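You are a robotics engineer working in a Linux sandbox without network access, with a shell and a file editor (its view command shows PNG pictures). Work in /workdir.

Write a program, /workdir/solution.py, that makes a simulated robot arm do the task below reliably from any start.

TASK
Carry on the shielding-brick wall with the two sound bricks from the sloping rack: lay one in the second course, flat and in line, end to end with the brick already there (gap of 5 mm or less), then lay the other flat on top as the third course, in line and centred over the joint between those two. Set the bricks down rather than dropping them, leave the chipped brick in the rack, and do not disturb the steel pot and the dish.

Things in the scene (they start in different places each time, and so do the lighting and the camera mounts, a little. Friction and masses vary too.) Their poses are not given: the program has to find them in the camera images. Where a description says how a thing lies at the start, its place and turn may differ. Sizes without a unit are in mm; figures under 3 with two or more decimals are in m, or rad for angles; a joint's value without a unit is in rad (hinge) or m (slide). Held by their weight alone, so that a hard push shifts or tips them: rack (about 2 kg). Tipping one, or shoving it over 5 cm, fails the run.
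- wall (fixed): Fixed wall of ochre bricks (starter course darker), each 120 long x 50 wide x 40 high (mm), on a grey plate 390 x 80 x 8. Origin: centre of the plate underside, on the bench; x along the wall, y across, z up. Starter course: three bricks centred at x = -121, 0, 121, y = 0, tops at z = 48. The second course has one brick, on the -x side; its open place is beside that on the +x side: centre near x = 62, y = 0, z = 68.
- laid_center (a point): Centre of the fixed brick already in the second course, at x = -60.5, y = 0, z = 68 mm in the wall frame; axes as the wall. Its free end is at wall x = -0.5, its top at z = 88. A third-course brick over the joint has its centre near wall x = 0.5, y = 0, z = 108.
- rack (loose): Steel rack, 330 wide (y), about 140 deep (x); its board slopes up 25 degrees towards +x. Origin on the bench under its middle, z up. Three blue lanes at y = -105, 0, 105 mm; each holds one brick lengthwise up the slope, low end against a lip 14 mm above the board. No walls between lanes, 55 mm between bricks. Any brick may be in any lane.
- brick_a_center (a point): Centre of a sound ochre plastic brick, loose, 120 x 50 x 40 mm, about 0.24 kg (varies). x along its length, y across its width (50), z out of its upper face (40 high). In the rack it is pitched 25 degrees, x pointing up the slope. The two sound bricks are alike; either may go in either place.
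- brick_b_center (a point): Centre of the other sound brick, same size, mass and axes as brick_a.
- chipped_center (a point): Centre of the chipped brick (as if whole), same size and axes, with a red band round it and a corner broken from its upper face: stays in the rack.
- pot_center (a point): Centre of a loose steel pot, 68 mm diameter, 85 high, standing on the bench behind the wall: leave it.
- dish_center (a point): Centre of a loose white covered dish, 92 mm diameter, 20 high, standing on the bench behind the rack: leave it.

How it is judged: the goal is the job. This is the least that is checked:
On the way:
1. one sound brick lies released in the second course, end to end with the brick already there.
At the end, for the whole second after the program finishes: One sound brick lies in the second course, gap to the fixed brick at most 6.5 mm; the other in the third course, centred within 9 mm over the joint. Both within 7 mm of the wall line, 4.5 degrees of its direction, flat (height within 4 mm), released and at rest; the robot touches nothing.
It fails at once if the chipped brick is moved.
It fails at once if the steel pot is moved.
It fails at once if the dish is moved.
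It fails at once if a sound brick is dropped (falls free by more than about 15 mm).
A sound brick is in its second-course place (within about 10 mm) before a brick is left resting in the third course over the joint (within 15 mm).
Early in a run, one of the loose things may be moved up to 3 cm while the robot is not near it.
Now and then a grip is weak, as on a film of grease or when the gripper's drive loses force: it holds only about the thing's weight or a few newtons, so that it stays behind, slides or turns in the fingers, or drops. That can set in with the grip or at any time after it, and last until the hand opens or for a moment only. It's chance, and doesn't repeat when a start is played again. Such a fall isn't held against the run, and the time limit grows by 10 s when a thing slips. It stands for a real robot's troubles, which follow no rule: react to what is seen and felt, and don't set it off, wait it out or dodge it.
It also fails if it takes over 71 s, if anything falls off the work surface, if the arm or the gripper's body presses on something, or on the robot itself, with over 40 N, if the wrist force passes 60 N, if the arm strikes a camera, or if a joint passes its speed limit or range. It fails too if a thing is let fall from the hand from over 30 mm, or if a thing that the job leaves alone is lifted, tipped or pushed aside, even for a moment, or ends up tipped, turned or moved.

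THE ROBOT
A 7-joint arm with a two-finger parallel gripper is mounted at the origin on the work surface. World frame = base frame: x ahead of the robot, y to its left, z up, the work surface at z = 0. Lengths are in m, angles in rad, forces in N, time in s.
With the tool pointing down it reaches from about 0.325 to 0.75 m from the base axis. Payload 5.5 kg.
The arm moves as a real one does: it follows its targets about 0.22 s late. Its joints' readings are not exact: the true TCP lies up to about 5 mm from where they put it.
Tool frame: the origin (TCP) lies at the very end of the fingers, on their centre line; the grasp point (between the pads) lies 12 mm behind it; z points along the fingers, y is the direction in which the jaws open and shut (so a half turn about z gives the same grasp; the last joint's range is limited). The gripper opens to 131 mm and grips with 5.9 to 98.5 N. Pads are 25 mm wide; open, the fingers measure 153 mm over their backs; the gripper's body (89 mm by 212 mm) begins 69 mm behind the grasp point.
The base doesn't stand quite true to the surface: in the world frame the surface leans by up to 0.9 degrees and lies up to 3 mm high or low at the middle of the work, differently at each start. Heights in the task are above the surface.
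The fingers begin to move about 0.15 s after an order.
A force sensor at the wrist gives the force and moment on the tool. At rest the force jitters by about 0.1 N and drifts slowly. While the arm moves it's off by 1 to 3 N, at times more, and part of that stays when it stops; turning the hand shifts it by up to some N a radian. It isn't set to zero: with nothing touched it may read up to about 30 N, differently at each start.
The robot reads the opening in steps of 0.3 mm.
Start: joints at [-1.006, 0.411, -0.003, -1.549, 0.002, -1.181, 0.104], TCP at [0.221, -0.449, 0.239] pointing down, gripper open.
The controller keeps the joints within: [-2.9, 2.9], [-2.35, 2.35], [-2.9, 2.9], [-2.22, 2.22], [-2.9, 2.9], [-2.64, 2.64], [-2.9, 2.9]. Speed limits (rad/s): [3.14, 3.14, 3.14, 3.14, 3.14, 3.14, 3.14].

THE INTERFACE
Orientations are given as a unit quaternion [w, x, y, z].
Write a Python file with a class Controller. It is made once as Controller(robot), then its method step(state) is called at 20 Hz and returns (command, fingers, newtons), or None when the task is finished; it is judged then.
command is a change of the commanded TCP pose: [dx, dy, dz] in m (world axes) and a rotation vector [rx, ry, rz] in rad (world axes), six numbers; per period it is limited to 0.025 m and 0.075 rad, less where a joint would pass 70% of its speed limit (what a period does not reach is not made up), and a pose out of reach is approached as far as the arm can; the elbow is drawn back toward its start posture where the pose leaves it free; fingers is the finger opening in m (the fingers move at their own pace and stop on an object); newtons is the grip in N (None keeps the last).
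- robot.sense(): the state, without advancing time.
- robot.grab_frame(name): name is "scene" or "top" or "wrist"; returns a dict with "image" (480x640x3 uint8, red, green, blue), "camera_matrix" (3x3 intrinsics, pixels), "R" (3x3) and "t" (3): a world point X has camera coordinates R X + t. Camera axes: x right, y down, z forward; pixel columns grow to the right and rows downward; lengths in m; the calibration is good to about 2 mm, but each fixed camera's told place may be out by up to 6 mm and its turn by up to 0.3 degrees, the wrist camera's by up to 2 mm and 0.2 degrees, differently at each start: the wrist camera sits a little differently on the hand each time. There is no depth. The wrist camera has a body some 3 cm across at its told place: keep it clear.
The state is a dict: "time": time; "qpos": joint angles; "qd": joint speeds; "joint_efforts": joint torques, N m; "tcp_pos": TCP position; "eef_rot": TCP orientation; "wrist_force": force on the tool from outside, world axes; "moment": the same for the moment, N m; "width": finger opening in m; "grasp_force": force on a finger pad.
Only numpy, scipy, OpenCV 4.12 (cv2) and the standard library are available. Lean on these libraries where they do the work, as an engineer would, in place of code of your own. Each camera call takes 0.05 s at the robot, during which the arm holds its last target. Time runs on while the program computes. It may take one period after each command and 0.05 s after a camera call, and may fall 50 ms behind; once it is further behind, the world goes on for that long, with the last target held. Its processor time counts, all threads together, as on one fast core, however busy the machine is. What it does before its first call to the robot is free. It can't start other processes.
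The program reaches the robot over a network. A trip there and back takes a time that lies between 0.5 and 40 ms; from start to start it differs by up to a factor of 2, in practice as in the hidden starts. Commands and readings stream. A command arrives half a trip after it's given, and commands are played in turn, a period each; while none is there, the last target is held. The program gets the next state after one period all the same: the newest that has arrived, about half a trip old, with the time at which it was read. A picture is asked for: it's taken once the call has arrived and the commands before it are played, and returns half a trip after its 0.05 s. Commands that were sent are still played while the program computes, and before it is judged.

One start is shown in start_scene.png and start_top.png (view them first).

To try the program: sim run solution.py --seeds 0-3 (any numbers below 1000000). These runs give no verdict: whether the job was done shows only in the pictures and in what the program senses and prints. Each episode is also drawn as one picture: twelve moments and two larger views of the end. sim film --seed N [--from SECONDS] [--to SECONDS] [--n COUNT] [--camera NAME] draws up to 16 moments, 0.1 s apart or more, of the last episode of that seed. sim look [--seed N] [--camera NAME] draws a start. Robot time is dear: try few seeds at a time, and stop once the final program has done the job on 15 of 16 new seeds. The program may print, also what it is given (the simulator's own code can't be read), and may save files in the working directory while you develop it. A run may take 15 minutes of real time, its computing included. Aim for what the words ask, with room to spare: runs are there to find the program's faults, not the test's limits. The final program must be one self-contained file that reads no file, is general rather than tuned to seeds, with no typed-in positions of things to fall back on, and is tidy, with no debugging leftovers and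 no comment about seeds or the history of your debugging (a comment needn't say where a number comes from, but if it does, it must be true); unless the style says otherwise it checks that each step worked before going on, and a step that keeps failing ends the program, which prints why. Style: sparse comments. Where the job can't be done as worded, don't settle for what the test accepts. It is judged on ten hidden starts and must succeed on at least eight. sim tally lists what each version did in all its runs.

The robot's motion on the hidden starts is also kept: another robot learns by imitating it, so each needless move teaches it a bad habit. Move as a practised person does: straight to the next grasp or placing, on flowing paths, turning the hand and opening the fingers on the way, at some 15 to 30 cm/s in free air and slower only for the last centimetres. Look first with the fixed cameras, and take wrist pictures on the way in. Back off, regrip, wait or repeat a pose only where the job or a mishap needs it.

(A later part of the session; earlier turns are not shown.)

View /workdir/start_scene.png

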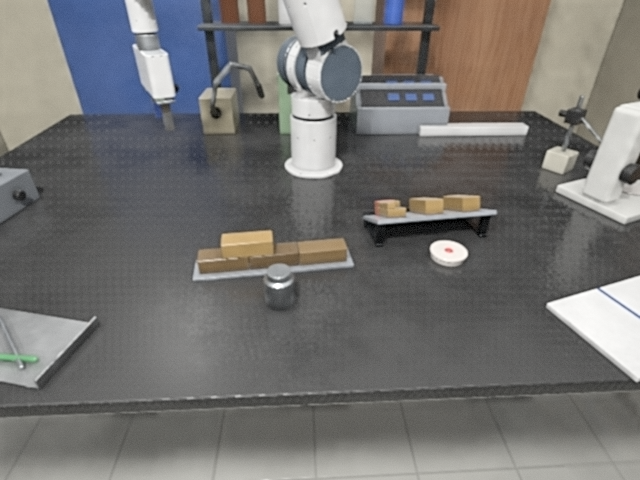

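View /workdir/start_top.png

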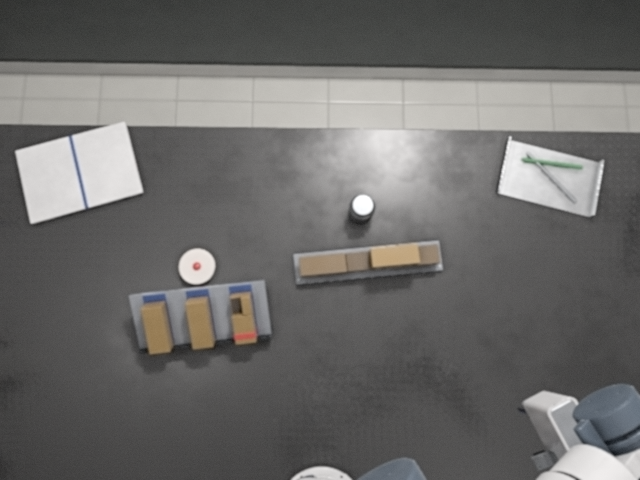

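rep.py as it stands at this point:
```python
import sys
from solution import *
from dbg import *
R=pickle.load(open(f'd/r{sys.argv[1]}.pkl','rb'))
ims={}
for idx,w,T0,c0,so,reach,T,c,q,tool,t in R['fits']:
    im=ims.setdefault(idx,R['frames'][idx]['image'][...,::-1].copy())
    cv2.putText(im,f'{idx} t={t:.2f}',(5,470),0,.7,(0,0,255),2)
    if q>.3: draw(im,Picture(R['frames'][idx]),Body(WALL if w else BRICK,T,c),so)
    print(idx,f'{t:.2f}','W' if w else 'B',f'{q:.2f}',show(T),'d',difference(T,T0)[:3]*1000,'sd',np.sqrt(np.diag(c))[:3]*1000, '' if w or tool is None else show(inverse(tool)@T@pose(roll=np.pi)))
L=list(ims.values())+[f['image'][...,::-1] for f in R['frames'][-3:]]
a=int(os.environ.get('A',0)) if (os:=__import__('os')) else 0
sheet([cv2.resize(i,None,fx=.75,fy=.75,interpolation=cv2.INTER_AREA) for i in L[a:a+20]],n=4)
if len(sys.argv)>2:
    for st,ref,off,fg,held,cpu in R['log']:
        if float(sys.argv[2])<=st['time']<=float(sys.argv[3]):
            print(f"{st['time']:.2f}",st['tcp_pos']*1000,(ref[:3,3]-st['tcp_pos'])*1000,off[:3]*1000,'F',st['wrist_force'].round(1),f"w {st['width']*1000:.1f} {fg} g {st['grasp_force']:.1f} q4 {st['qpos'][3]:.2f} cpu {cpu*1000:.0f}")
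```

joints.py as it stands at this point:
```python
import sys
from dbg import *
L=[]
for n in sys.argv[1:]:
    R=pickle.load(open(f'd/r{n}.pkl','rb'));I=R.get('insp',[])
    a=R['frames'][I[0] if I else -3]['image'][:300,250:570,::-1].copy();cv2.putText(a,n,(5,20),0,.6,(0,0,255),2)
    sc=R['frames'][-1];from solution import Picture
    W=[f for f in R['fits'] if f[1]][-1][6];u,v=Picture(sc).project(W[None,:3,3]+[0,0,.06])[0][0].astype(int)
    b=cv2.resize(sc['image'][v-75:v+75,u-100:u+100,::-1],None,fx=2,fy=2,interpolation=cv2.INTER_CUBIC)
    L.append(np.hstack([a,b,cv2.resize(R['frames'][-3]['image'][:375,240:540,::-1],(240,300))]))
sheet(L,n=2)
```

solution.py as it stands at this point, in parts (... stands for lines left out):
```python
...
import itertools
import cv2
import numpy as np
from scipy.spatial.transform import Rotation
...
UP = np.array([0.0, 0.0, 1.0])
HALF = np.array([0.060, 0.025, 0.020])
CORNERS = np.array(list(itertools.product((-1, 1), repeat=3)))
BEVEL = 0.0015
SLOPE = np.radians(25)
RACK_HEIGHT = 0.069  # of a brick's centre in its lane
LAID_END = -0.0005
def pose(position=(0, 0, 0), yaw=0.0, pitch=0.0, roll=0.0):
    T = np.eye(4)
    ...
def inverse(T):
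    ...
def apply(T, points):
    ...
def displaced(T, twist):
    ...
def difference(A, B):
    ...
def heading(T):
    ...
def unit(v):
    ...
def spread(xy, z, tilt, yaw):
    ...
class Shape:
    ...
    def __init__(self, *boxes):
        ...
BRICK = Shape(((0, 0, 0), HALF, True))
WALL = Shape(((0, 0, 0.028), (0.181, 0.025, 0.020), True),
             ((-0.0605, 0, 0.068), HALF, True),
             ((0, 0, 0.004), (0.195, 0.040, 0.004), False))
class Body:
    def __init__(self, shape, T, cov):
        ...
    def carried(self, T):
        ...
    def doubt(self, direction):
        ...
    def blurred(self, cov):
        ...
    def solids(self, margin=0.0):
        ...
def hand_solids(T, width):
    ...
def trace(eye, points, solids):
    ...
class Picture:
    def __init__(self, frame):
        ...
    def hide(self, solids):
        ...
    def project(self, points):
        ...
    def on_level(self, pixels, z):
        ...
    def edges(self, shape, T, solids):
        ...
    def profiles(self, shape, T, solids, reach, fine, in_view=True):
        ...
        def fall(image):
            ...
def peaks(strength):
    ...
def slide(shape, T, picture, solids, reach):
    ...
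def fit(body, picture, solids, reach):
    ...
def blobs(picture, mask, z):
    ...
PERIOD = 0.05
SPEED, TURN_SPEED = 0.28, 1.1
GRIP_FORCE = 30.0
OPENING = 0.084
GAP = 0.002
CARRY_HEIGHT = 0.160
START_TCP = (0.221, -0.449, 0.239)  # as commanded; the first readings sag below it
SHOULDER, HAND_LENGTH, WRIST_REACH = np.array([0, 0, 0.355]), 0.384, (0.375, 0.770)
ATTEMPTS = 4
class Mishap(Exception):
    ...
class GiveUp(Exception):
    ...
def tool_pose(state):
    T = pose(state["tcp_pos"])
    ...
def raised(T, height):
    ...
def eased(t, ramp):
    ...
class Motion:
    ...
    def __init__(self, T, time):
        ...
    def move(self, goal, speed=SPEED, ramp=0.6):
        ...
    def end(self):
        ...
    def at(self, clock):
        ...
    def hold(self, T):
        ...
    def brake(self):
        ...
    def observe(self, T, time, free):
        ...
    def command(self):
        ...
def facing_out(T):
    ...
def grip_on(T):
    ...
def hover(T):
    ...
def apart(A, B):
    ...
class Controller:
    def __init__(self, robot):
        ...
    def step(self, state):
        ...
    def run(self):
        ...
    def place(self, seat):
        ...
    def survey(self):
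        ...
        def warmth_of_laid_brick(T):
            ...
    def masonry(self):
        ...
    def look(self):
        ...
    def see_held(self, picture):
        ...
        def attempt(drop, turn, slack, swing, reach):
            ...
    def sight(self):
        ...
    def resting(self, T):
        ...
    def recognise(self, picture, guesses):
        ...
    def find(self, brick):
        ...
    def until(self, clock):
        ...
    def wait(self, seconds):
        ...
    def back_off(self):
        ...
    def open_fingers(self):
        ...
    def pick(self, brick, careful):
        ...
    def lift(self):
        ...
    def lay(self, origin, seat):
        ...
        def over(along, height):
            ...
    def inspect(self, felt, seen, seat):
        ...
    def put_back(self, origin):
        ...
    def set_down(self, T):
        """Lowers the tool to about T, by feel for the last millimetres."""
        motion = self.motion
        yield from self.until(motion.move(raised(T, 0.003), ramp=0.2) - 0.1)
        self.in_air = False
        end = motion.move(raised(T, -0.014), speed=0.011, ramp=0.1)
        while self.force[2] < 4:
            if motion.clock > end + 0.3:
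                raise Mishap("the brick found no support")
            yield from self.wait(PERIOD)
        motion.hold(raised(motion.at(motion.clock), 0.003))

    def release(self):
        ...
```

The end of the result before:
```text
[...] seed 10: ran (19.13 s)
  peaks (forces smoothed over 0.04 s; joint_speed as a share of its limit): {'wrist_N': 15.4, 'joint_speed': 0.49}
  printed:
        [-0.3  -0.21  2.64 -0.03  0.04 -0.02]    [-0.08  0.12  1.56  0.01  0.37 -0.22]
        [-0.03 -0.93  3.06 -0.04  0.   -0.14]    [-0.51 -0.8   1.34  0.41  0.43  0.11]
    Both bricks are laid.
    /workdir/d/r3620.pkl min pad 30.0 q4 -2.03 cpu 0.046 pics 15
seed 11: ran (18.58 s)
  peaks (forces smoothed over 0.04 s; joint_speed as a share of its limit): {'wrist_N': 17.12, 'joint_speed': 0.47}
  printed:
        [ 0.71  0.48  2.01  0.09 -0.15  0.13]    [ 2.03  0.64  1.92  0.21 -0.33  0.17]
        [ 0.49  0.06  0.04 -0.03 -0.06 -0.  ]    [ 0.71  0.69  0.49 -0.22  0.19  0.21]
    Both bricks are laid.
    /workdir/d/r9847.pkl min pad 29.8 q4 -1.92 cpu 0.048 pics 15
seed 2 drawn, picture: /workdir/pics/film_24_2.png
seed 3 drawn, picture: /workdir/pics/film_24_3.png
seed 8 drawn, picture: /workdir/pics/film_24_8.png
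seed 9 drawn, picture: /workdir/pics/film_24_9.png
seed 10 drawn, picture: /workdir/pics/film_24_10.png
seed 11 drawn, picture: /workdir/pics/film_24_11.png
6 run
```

```bash
cd /workdir; python3 rep.py 2346 6.8 8.8; python3 rep.py 5148 7.6 8.9 | grep ' F '; python3 rep.py 5148 16.3 17.8 | grep ' F '; python3 joints.py 5362 5148 2346 8197 3620 9847
```

View /workdir/T.png

```text
1 0.00 W 0.93 [543.63 225.56  -0.06  97.21   0.02   0.08] d [-1.48  3.08 -0.06] sd [0.31 0.51 0.97] 
2 1.86 B 1.00 [ 525.79 -229.39   68.39  -27.9   -24.01   -0.31] d [ 6.06 10.91 -0.61] sd [0.32 0.27 1.26] [ -4.28 -44.56  95.51  -2.95  12.89   0.08]
3 2.36 B 0.94 [ 524.73 -229.75   69.22  -27.83  -23.85   -0.21] d [-1.06 -0.36  0.83] sd [0.22 0.27 0.96] [-15.72  -5.34  67.66   0.1   12.19  -0.05]
4 3.96 B 0.88 [ 526.11 -228.15  121.5   -28.07  -23.41   -0.36] d [2.33 0.42 0.11] sd [0.22 0.26 0.85] [ 3.42 -1.47 -7.19  0.06 12.82  0.01]
5 5.92 B 0.74 [537.03 243.84 162.53 -78.04  -2.5    1.19] d [ 0.11 -0.26  0.15] sd [0.25 0.18 0.83] [ 3.66 -1.52 -7.38  0.1  12.95  0.01]
5 5.92 B 0.76 [537.04 243.82 162.44 -78.04  -2.66   1.19] d [ 0.19 -1.01  3.98] sd [0.25 0.19 0.96] [ 3.7  -1.52 -7.29  0.1  13.11  0.01]
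5 5.92 W 0.88 [541.69 225.32  -0.64  96.99   0.01   0.35] d [-1.94 -0.23 -0.58] sd [ 1.3  10.56  1.36] 
6 6.32 B 0.90 [535.41 290.95 156.72 -82.57  -0.53  -0.02] d [ 0.06 -0.04  0.06] sd [0.22 0.18 0.77] [ 3.69 -1.57 -7.45  0.12 13.02  0.  ]
6 6.32 W 0.89 [540.71 231.78  -4.49  96.96   0.05   0.43] d [-0.98  6.46 -3.85] sd [0.18 0.83 1.22] 
7 7.12 B 0.78 [531.71 299.76  82.9  -83.16  -0.08  -0.58] d [-0.13  0.07 -0.23] sd [0.23 0.2  0.8 ] [ 3.66 -1.45 -7.21  0.14 13.03 -0.01]
7 7.12 W 0.97 [541.03 231.53  -4.38  96.99   0.06   0.38] d [ 0.32 -0.25  0.11] sd [0.18 0.8  0.75] 
8 8.42 B 0.96 [533.86 291.63  65.2  -82.86   0.07  -0.3 ] d [ 0.25 -1.11 -2.13] sd [0.36 0.46 0.74] [ 6.28 -5.47  5.96  0.01 12.66  0.49]
9 11.07 B 0.98 [ 476.11 -323.61   68.71  -28.03  -24.03   -0.09] d [ 0.18  0.84 -0.51] sd [0.2  0.52 1.86] [-2.51 29.4  87.58 -2.91 13.07 -0.11]
10 11.57 B 0.96 [ 476.54 -322.57   68.58  -27.88  -24.     -0.07] d [ 0.43  1.04 -0.13] sd [0.22 0.39 1.95] [-16.29   0.16  68.02   0.14  12.35  -0.08]
11 13.18 B 0.88 [ 475.1  -318.55  122.86  -28.14  -23.28   -0.05] d [0.74 1.12 0.94] sd [0.21 0.27 0.9 ] [ 1.14 -1.34 -9.31  0.06 12.75  0.06]
12 15.23 B 0.78 [538.12 177.85 159.31 -78.31  -2.32   0.85] d [ 0.12 -0.38  0.49] sd [0.28 0.18 0.86] [ 1.45 -1.38 -9.86  0.06 12.9   0.05]
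12 15.23 W 0.82 [541.54 234.08  -3.69  96.9   -0.14   0.46] d [0.51 2.55 0.69] sd [0.23 0.5  0.96] 
13 16.03 B 0.86 [541.33 235.92 122.45 -83.01   0.14  -0.56] d [-0.2   0.08 -0.37] sd [0.28 0.21 0.84] [ 1.43 -1.2  -9.47  0.06 12.9   0.04]
13 16.03 W 1.00 [541.15 234.05  -4.02  96.93  -0.14   0.47] d [-0.39 -0.04 -0.33] sd [0.21 1.11 0.94] 
14 17.43 B 0.83 [541.83 234.37 104.91 -83.11   0.36  -0.79] d [-0.12  0.19 -0.91] sd [0.28 0.22 0.65] [ 3.06 -5.03  1.95  0.1  12.52  0.21]
6.82 [529.81 305.44 102.59] [  1.11  -1.46 -25.69] [ 0.11  0.36 -1.25] F [-0.9  1.4 12.2] w 50.0 0.0 g 30.0 q4 -1.41 cpu 0
6.87 [529.72 305.58  97.22] [  1.18  -1.61 -23.35] [ 0.1   0.38 -1.25] F [-0.7  1.2 12.3] w 50.0 0.0 g 30.0 q4 -1.42 cpu 0
6.92 [529.79 305.33  92.12] [  1.09  -1.36 -20.34] [ 0.09  0.39 -1.26] F [-0.8  1.5 12.5] w 50.0 0.0 g 30.0 q4 -1.42 cpu 0
6.97 [529.83 305.01  87.37] [  1.04  -1.05 -16.78] [ 0.08  0.4  -1.26] F [-0.8  1.2 12.5] w 50.0 0.0 g 30.0 q4 -1.42 cpu 0
7.02 [529.78 304.79  83.11] [  1.1   -0.82 -13.  ] [ 0.07  0.41 -1.27] F [-0.5  1.6 11.9] w 50.0 0.0 g 30.0 q4 -1.43 cpu 0
7.07 [529.68 304.7   79.52] [ 1.19 -0.73 -9.49] [ 0.05  0.42 -1.28] F [-0.3  1.3 11.3] w 50.0 0.0 g 30.0 q4 -1.43 cpu 0
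7.12 [529.59 304.73  76.71] [ 1.31 -0.96 -6.98] [ 0.02  0.43 -1.29] F [-0.7  1.8 12. ] w 50.0 0.0 g 30.0 q4 -1.43 cpu 34
7.22 [529.59 304.93  73.42] [ 1.47 -2.21 -5.3 ] [-0.01  0.46 -1.29] F [-1.3  1.4 12. ] w 50.0 0.0 g 30.0 q4 -1.44 cpu 1
7.27 [529.91 304.71  72.64] [ 1.46 -3.9  -7.45] [-0.07  0.51 -1.28] F [-0.5  1.  11.6] w 50.0 0.0 g 30.0 q4 -1.44 cpu 0
7.32 [530.31 304.47  72.11] [ 1.29 -5.14 -9.2 ] [-0.11  0.55 -1.24] F [-0.4  1.1 12. ] w 50.0 0.0 g 30.0 q4 -1.44 cpu 0
7.37 [530.68 304.18  71.4 ] [  1.09  -5.92 -10.13] [-0.12  0.58 -1.19] F [-0.8  1.1 12.6] w 50.0 0.0 g 30.0 q4 -1.44 cpu 0
7.42 [530.95 303.5   70.1 ] [ 0.9  -5.76 -9.71] [-0.12  0.61 -1.15] F [-1.   1.5 12.7] w 50.0 0.0 g 30.0 q4 -1.44 cpu 0
7.47 [531.05 302.25  68.21] [ 0.82 -4.58 -8.4 ] [-0.12  0.61 -1.15] F [-0.7  2.  13. ] w 50.0 0.0 g 30.0 q4 -1.45 cpu 1
7.52 [531.06 300.68  66.14] [ 0.8  -3.02 -6.87] [-0.12  0.61 -1.15] F [-0.4  1.3 12.8] w 50.0 0.0 g 30.0 q4 -1.45 cpu 1
7.57 [531.11 299.28  64.28] [ 0.76 -1.62 -5.57] [-0.12  0.61 -1.15] F [-0.7  1.4 12.5] w 50.0 0.0 g 30.0 q4 -1.45 cpu 1
7.62 [531.24 298.33  62.85] [ 0.63 -0.67 -4.69] [-0.12  0.61 -1.15] F [-0.7  1.  12.3] w 50.0 0.0 g 30.0 q4 -1.45 cpu 0
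7.67 [531.39 297.86  61.83] [ 0.48 -0.2  -4.21] [-0.12  0.61 -1.15] F [-0.6  1.2 12.3] w 50.0 0.0 g 30.0 q4 -1.45 cpu 0
7.72 [531.49 297.7   61.12] [ 0.38 -0.04 -0.51] [-0.12  0.61 -1.15] F [-1.4  0.4 17.9] w 50.0 0.084 g 30.0 q4 -1.46 cpu 0
7.77 [531.63 297.72  61.  ] [ 0.23 -0.06 -0.39] [-0.12  0.61 -1.15] F [-2.6  0.5 21.2] w 50.0 0.084 g 30.0 q4 -1.46 cpu 0
7.82 [531.84 297.77  60.82] [ 0.02 -0.11 -0.2 ] [-0.12  0.61 -1.15] F [-2.1 -0.1 22.6] w 50.0 0.084 g 30.0 q4 -1.46 cpu 0
7.87 [531.88 297.7   60.65] [-0.02 -0.04 -0.04] [-0.12  0.61 -1.15] F [-1.9  0.  22.5] w 50.0 0.084 g 30.0 q4 -1.46 cpu 1
7.92 [531.82 297.62  60.12] [0.04 0.04 0.49] [-0.12  0.61 -1.15] F [-0.4  1.3 14.8] w 54.9 0.084 g 0.0 q4 -1.46 cpu 0
7.97 [531.33 297.47  59.75] [0.54 0.19 0.97] [-0.12  0.61 -1.15] F [-0.9  1.1 14.9] w 64.4 0.084 g 0.0 q4 -1.46 cpu 0
8.02 [531.4  297.5   59.83] [0.46 0.17 1.61] [-0.12  0.61 -1.15] F [-0.5  1.4 15.5] w 75.1 0.084 g 0.0 q4 -1.46 cpu 0
8.07 [531.29 297.42  59.64] [0.57 0.25 3.6 ] [-0.12  0.61 -1.15] F [-0.4  1.2 15.1] w 80.8 0.084 g 0.0 q4 -1.46 cpu 0
8.12 [531.07 297.27  59.38] [0.8  0.39 7.03] [-0.12  0.61 -1.15] F [-1.1  1.1 15.2] w 83.0 0.084 g 0.0 q4 -1.46 cpu 0
8.17 [531.07 297.22  59.34] [ 0.8   0.44 11.8 ] [-0.12  0.61 -1.15] F [-0.9  1.  15.4] w 83.5 0.084 g 0.0 q4 -1.46 cpu 0
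8.22 [531.16 297.25  59.38] [ 0.71  0.42 18.03] [-0.12  0.61 -1.15] F [-0.5  1.  14.7] w 83.8 0.084 g 0.0 q4 -1.46 cpu 1
8.27 [530.63 297.03  60.29] [ 1.24  0.64 24.76] [-0.12  0.61 -1.15] F [-0.5  1.2 14. ] w 84.1 0.084 g 0.0 q4 -1.46 cpu 0
8.32 [529.9  296.68  62.85] [ 1.96  0.99 30.93] [-0.12  0.61 -1.15] F [-0.5  1.5 14.7] w 84.1 0.084 g 0.0 q4 -1.46 cpu 0
8.37 [529.02 296.24  66.59] [ 2.85  1.42 36.52] [-0.12  0.61 -1.15] F [-0.5  1.8 13.9] w 84.1 0.084 g 0.0 q4 -1.46 cpu 0
8.42 [527.99 295.76  71.48] [ 3.86  1.69 43.97] [-0.12  0.61 -1.15] F [-1.2  1.3 13.6] w 84.1 0.084 g 0.0 q4 -1.46 cpu 21
8.53 [530.19 296.67  87.48] [ 1.54 -0.64 38.95] [-0.12  0.6  -1.15] F [-1.3  1.6 15.5] w 84.1 0.084 g 0.0 q4 -1.45 cpu 0
8.57 [531.42 297.19  94.53] [-0.01 -4.69 40.6 ] [-0.12  0.6  -1.16] F [-0.1  1.2 14.9] w 84.1 0.084 g 0.0 q4 -1.44 cpu 0
8.62 [530.89 297.02 100.98] [ 0.14 -8.94 38.91] [-0.13  0.6  -1.18] F [-0.8  1.8 15.1] w 84.1 0.084 g 0.0 q4 -1.44 cpu 0
8.68 [530.42 296.54 108.56] [  0.07 -14.57  34.55] [-0.13  0.6  -1.18] F [-0.2  2.1 14.1] w 84.1 0.084 g 0.0 q4 -1.43 cpu 0
8.72 [530.62 295.57 116.96] [ -0.83 -21.44  27.99] [-0.14  0.6  -1.18] F [-0.5  2.5 15.1] w 84.1 0.084 g 0.0 q4 -1.43 cpu 0
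8.78 [530.96 293.56 124.91] [ -2.01 -28.96  20.84] [-0.14  0.6  -1.18] F [-1.   2.6 15.5] w 84.1 0.084 g 0.0 q4 -1.42 cpu 0
7.62 [ 482.57 -111.07   87.24] [ -0.47   0.26 -19.76] [-0.32  1.35 -0.49] F [ 8.2 -0.4 -1.9] w 50.0 0.0 g 30.0 q4 -1.58 cpu 2
7.67 [ 482.48 -110.95   82.44] [ -0.37   0.14 -16.16] [-0.32  1.35 -0.5 ] F [ 8.1 -0.7 -1.5] w 50.0 0.0 g 30.0 q4 -1.59 cpu 0
7.72 [ 482.38 -110.79   78.14] [ -0.26  -0.02 -12.35] [-0.32  1.35 -0.51] F [ 8.2 -0.6 -1.9] w 50.0 0.0 g 30.0 q4 -1.59 cpu 0
7.77 [ 482.16 -110.98   74.52] [-0.04  0.18 -8.8 ] [-0.31  1.34 -0.53] F [ 8.1 -0.5 -2.2] w 50.0 0.0 g 30.0 q4 -1.60 cpu 0
7.82 [ 482.01 -111.28   71.71] [ 0.12  0.27 -6.3 ] [-0.32  1.33 -0.55] F [ 8.2 -0.9 -1.7] w 50.0 0.0 g 30.0 q4 -1.60 cpu 40
7.92 [ 482.   -111.56   68.38] [ 0.16 -0.55 -4.62] [-0.32  1.31 -0.58] F [ 8.1 -0.6 -1.7] w 50.0 0.0 g 30.0 q4 -1.61 cpu 0
7.97 [ 482.12 -111.67   67.58] [ 0.11 -2.45 -6.81] [-0.32  1.26 -0.61] F [ 8.4 -0.3 -1.6] w 50.0 0.0 g 30.0 q4 -1.61 cpu 1
8.02 [ 482.31 -111.83   67.  ] [-0.04 -3.86 -8.57] [-0.31  1.19 -0.62] F [ 8.1 -0.3 -1.2] w 50.0 0.0 g 30.0 q4 -1.61 cpu 0
8.07 [ 482.59 -112.22   66.24] [-0.28 -4.6  -9.49] [-0.28  1.14 -0.62] F [ 8.4 -0.2 -1. ] w 50.0 0.0 g 30.0 q4 -1.61 cpu 0
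8.12 [ 482.8  -112.99   64.9 ] [-0.47 -4.36 -9.05] [-0.25  1.11 -0.61] F [ 8.5 -0.6 -0.9] w 50.0 0.0 g 30.0 q4 -1.61 cpu 0
8.17 [ 482.7  -114.09   63.04] [-0.37 -3.35 -7.78] [-0.25  1.11 -0.61] F [ 8.4 -0.5 -1.8] w 50.0 0.0 g 30.0 q4 -1.61 cpu 0
8.22 [ 482.38 -115.28   61.01] [-0.05 -2.16 -6.29] [-0.25  1.11 -0.61] F [ 7.9 -0.5 -1.9] w 50.0 0.0 g 30.0 q4 -1.61 cpu 0
8.27 [ 482.04 -116.36   59.17] [ 0.29 -1.08 -5.01] [-0.25  1.11 -0.61] F [ 8.1 -0.4 -1.5] w 50.0 0.0 g 30.0 q4 -1.61 cpu 0
8.32 [ 481.86 -117.16   57.73] [ 0.48 -0.28 -4.11] [-0.25  1.11 -0.61] F [ 8.2 -0.9 -1.6] w 50.0 0.0 g 30.0 q4 -1.62 cpu 0
8.37 [ 481.86 -117.66   56.67] [ 0.48  0.22 -3.6 ] [-0.25  1.11 -0.61] F [ 8.1 -0.8 -1.4] w 50.0 0.0 g 30.0 q4 -1.62 cpu 0
8.42 [ 481.96 -117.92   55.87] [ 0.37  0.48 -3.35] [-0.25  1.11 -0.61] F [ 8.2 -0.8 -1.8] w 50.0 0.0 g 30.0 q4 -1.62 cpu 0
8.47 [ 482.08 -118.04   55.21] [ 0.25  0.6  -3.24] [-0.25  1.11 -0.61] F [ 8.3 -0.5 -1.6] w 50.0 0.0 g 30.0 q4 -1.62 cpu 0
8.52 [ 482.17 -118.1    54.61] [ 0.16  0.66 -3.19] [-0.25  1.11 -0.61] F [ 8.5 -0.4 -1.6] w 50.0 0.0 g 30.0 q4 -1.62 cpu 0
8.57 [ 482.21 -118.12   54.02] [ 0.12  0.68 -3.15] [-0.25  1.11 -0.61] F [ 8.4 -0.3 -1.9] w 50.0 0.0 g 30.0 q4 -1.62 cpu 0
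8.62 [ 482.22 -118.14   53.43] [ 0.11  0.7  -3.12] [-0.25  1.11 -0.61] F [ 8.2 -0.1 -1.8] w 50.0 0.0 g 30.0 q4 -1.62 cpu 0
8.67 [ 482.23 -118.2    53.07] [0.11 0.76 0.25] [-0.25  1.11 -0.61] F [ 7.7 -0.6  5.2] w 50.0 0.084 g 30.0 q4 -1.62 cpu 0
8.72 [ 482.23 -118.23   52.99] [0.11 0.79 0.33] [-0.25  1.11 -0.61] F [ 6.6 -0.  12.8] w 50.0 0.084 g 30.0 q4 -1.62 cpu 0
8.77 [ 482.23 -118.23   52.96] [0.11 0.79 0.36] [-0.25  1.11 -0.61] F [ 6.5  0.4 20.1] w 50.0 0.084 g 30.0 q4 -1.63 cpu 0
8.82 [ 482.22 -118.22   52.95] [0.11 0.78 0.37] [-0.25  1.11 -0.61] F [ 5.6  1.  26.3] w 50.0 0.084 g 30.0 q4 -1.63 cpu 0
8.87 [ 482.04 -118.3    51.42] [0.29 0.86 1.9 ] [-0.25  1.11 -0.61] F [ 8.6 -0.3 -0.5] w 54.9 0.084 g 0.0 q4 -1.63 cpu 0
16.33 [ 483.7  -178.42  106.74] [ 0.22  0.64 -4.3 ] [-0.16  1.16 -0.21] F [ 8.6 -0.4 -2.5] w 50.0 0.0 g 30.0 q4 -1.47 cpu 1
16.38 [ 483.73 -178.58  105.89] [ 0.43  0.81 -6.62] [-0.16  1.11 -0.25] F [ 8.4 -0.5 -2.2] w 50.0 0.0 g 30.0 q4 -1.47 cpu 0
16.43 [ 483.7 -178.7  105. ] [ 0.65  0.94 -8.21] [-0.17  1.05 -0.32] F [ 7.9 -0.3 -2. ] w 50.0 0.0 g 30.0 q4 -1.47 cpu 0
16.48 [ 483.72 -178.82  103.99] [ 0.76  1.06 -8.98] [-0.18  0.99 -0.36] F [ 8.2 -0.5 -2.4] w 50.0 0.0 g 30.0 q4 -1.47 cpu 0
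16.53 [ 483.97 -178.93  102.82] [ 0.57  1.18 -8.75] [-0.17  0.95 -0.37] F [ 8.2 -0.4 -2.3] w 50.0 0.0 g 30.0 q4 -1.48 cpu 1
16.58 [ 484.28 -178.94  101.36] [ 0.26  1.18 -7.88] [-0.17  0.95 -0.37] F [ 8.1 -0.2 -2. ] w 50.0 0.0 g 30.0 q4 -1.48 cpu 1
16.63 [ 484.35 -178.74   99.45] [ 0.2   0.99 -6.53] [-0.17  0.95 -0.37] F [ 8.  -0.3 -2. ] w 50.0 0.0 g 30.0 q4 -1.48 cpu 1
16.68 [ 484.16 -178.44   97.56] [ 0.39  0.69 -5.19] [-0.17  0.95 -0.37] F [ 8.2 -0.4 -2.8] w 50.0 0.0 g 30.0 q4 -1.49 cpu 1
16.73 [ 484.08 -178.28   96.05] [ 0.47  0.53 -4.23] [-0.17  0.95 -0.37] F [ 8.3 -0.5 -2.7] w 50.0 0.0 g 30.0 q4 -1.49 cpu 0
16.78 [ 484.11 -178.29   94.9 ] [ 0.44  0.54 -3.63] [-0.17  0.95 -0.37] F [ 8.3 -0.4 -2.7] w 50.0 0.0 g 30.0 q4 -1.49 cpu 0
16.83 [ 484.17 -178.38   94.03] [ 0.38  0.63 -3.31] [-0.17  0.95 -0.37] F [ 8.4 -0.1 -2.7] w 50.0 0.0 g 30.0 q4 -1.49 cpu 1
16.88 [ 484.22 -178.47   93.23] [ 0.33  0.72 -3.06] [-0.17  0.95 -0.37] F [ 8.2 -0.3 -2.6] w 50.0 0.0 g 30.0 q4 -1.50 cpu 0
16.93 [ 484.15 -178.46   92.36] [ 0.4   0.71 -2.73] [-0.17  0.95 -0.37] F [ 8.2  0.2 -2.2] w 50.0 0.0 g 30.0 q4 -1.50 cpu 0
16.98 [ 484.04 -178.41   91.54] [ 0.51  0.66 -2.47] [-0.17  0.95 -0.37] F [ 8.1 -0.3 -2.3] w 50.0 0.0 g 30.0 q4 -1.50 cpu 0
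17.03 [ 484.02 -178.46   91.05] [0.53 0.7  1.02] [-0.17  0.95 -0.37] F [ 7.4 -0.2  6.3] w 50.0 0.084 g 30.0 q4 -1.50 cpu 0
17.08 [ 484.02 -178.45   91.02] [0.53 0.7  1.05] [-0.17  0.95 -0.37] F [ 6.5  0.6 16.3] w 50.0 0.084 g 30.0 q4 -1.50 cpu 0
17.13 [ 484.01 -178.45   91.01] [0.53 0.7  1.07] [-0.17  0.95 -0.37] F [ 5.5  1.5 25.6] w 50.0 0.084 g 30.0 q4 -1.50 cpu 1
17.18 [ 484.01 -178.44   90.99] [0.54 0.69 1.09] [-0.17  0.95 -0.37] F [ 4.3  2.4 34.1] w 50.0 0.084 g 30.0 q4 -1.50 cpu 1
17.23 [ 483.75 -178.51   88.89] [0.8  0.76 3.18] [-0.17  0.95 -0.37] F [ 9.  -0.2 -0.3] w 54.9 0.084 g 0.0 q4 -1.51 cpu 0
17.28 [ 482.39 -177.7    87.64] [ 2.16 -0.05  4.55] [-0.17  0.95 -0.37] F [ 7.8 -0.2 -1.6] w 64.4 0.084 g 0.0 q4 -1.51 cpu 0
17.33 [ 482.85 -177.89   88.3 ] [1.7  0.14 4.6 ] [-0.17  0.95 -0.37] F [ 8.8 -0.8  0.6] w 75.1 0.084 g 0.0 q4 -1.51 cpu 0
17.38 [ 482.91 -177.89   88.81] [1.64 0.14 5.89] [-0.17  0.95 -0.37] F [ 7.9 -0.3  0.2] w 80.8 0.084 g 0.0 q4 -1.51 cpu 0
17.43 [ 483.12 -178.04   89.63] [1.43 0.29 8.25] [-0.17  0.95 -0.37] F [ 7.9 -0.3  0.3] w 83.0 0.084 g 0.0 q4 -1.51 cpu 0
17.48 [ 483.54 -178.26   90.61] [ 1.01  0.51 11.99] [-0.17  0.95 -0.37] F [ 8.4 -0.4  0.1] w 83.5 0.084 g 0.0 q4 -1.51 cpu 0
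17.53 [ 483.98 -178.44   91.67] [ 0.57  0.69 17.19] [-0.17  0.95 -0.37] F [ 8.  -0.4 -0.4] w 83.8 0.084 g 0.0 q4 -1.51 cpu 0
17.58 [ 484.79 -178.87   93.3 ] [-0.24  1.12 23.22] [-0.17  0.95 -0.37] F [ 8.7 -0.5 -0.4] w 84.1 0.084 g 0.0 q4 -1.51 cpu 0
17.63 [ 484.56 -178.75   95.87] [-0.01  1.   29.37] [-0.17  0.95 -0.37] F [ 9.1 -0.9 -0. ] w 84.1 0.084 g 0.0 q4 -1.51 cpu 0
17.68 [ 483.04 -178.     99.27] [ 1.51  0.25 35.3 ] [-0.17  0.95 -0.37] F [ 8.9 -0.3  0.3] w 84.1 0.084 g 0.0 q4 -1.51 cpu 0
17.73 [ 481.54 -177.28  103.78] [ 3.01 -0.47 43.13] [-0.17  0.95 -0.37] F [ 8.3  0.2 -0.6] w 84.1 0.084 g 0.0 q4 -1.51 cpu 24
```

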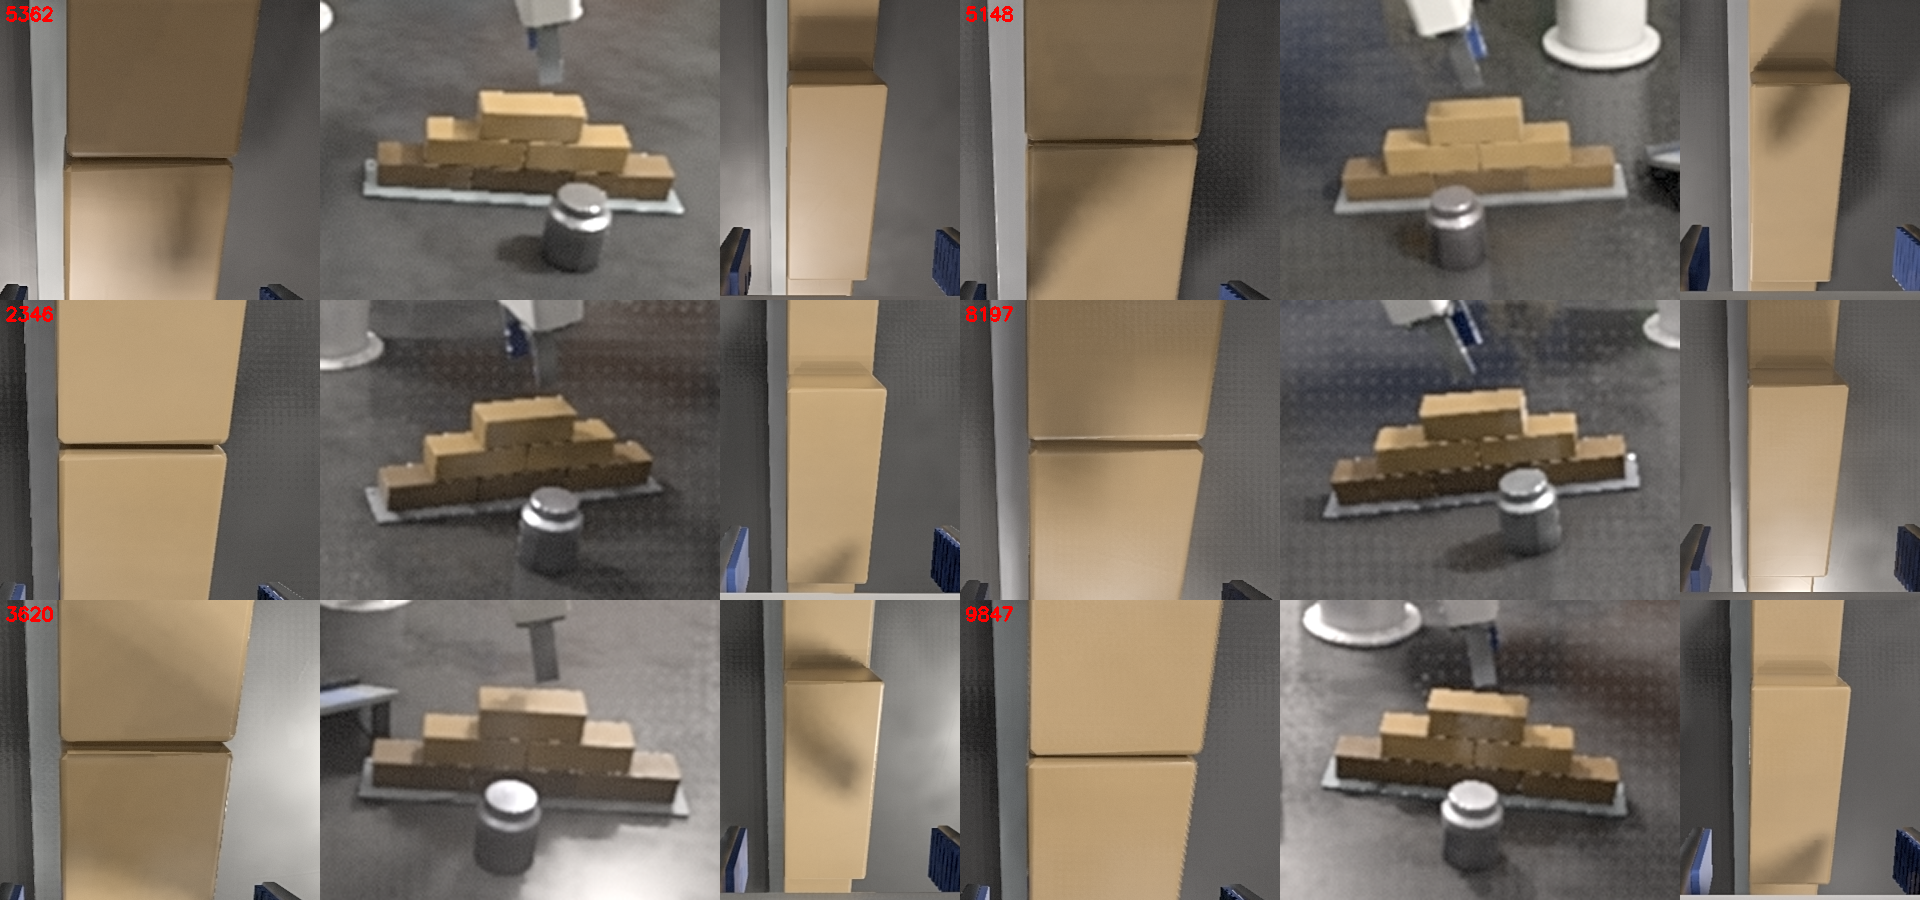

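```bash
cd /workdir; python3 - <<'E'
s=open('ctl.py').read()
s=s.replace("motion.move(raised(T, 0.003), ramp=0.2) - 0.1)","motion.move(raised(T, 0.0045), ramp=0.2) - 0.1)")
s=s.replace("raised(T, -0.014), speed=0.011","raised(T, -0.014), speed=0.0075")
s=s.replace("self.force[2] < 4:","self.force[2] < 3.5:")
open('ctl.py','w').write(s)
E
cat > fault.py <<'E'

_D = Controller
class Controller(_D):
    t0 = None; n = 0; was = False
    def step(s, st):
        r = _D.step(s, st)
        if r is None: return r
        h = s.held is not None
        if h and not s.was: s.n += 1; s.t0 = st['time']
        s.was = h
        for n, a, b, w in FAULTS:
            if s.n == n and a <= st['time'] - s.t0 < b: return r[0], w, r[2]
        return r
E
cat vis.py ctl.py > solution.py; mk(){ (cat solution.py hook.py; echo "FAULTS=$1"; cat fault.py) > devf.py; }
mk "[(1,0,.65,.06),(3,.4,.45,.0505)]"; sim run devf.py --seeds 12
mk "[(1,1.3,1.5,.06)]"; sim run devf.py --seeds 13
```

```text
seed 12: ran (30.74 s)
  peaks (forces smoothed over 0.04 s; joint_speed as a share of its limit): {'wrist_N': 16.77, 'joint_speed': 0.23}
  printed:
    At 6.8 s: the brick slipped out of the fingers
        [-0.04 -0.08  1.1  -0.01  0.   -0.02]    [ 1.11 -0.11  0.53 -0.07  0.    0.05]
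    At 22.0 s: the brick was slipping, so it was put back for a new grip
        [ 0.44 -0.51  3.15  0.02 -0.06 -0.07]    [ 0.56 -0.76  1.4   0.07  0.51  0.17]
    Both bricks are laid.
    /workdir/d/r4962.pkl min pad 0.0 q4 -1.98 cpu 0.044 pics 24
seed 12 drawn, picture: /workdir/pics/film_25_12.png
1 run
seed 13: ran (35.05 s)
  peaks (forces smoothed over 0.04 s; joint_speed as a share of its limit): {'wrist_N': 23.54, 'joint_speed': 0.24}
  printed:
    At 7.9 s: the brick slipped out of the fingers
        [-2.16 -1.75  0.16  0.06  0.36 -0.34]    [ 0.38 -0.22  5.96 -0.34  0.61  1.43]
        [ 0.68  0.37  2.56 -0.01 -0.07  0.11]    [ 0.71  0.3   0.81 -0.01 -0.2  -0.04]
    Both bricks are laid.
    /workdir/d/r6149.pkl min pad 0.0 q4 -1.91 cpu 0.056 pics 21
seed 13 drawn, picture: /workdir/pics/film_26_13.png
1 run
```

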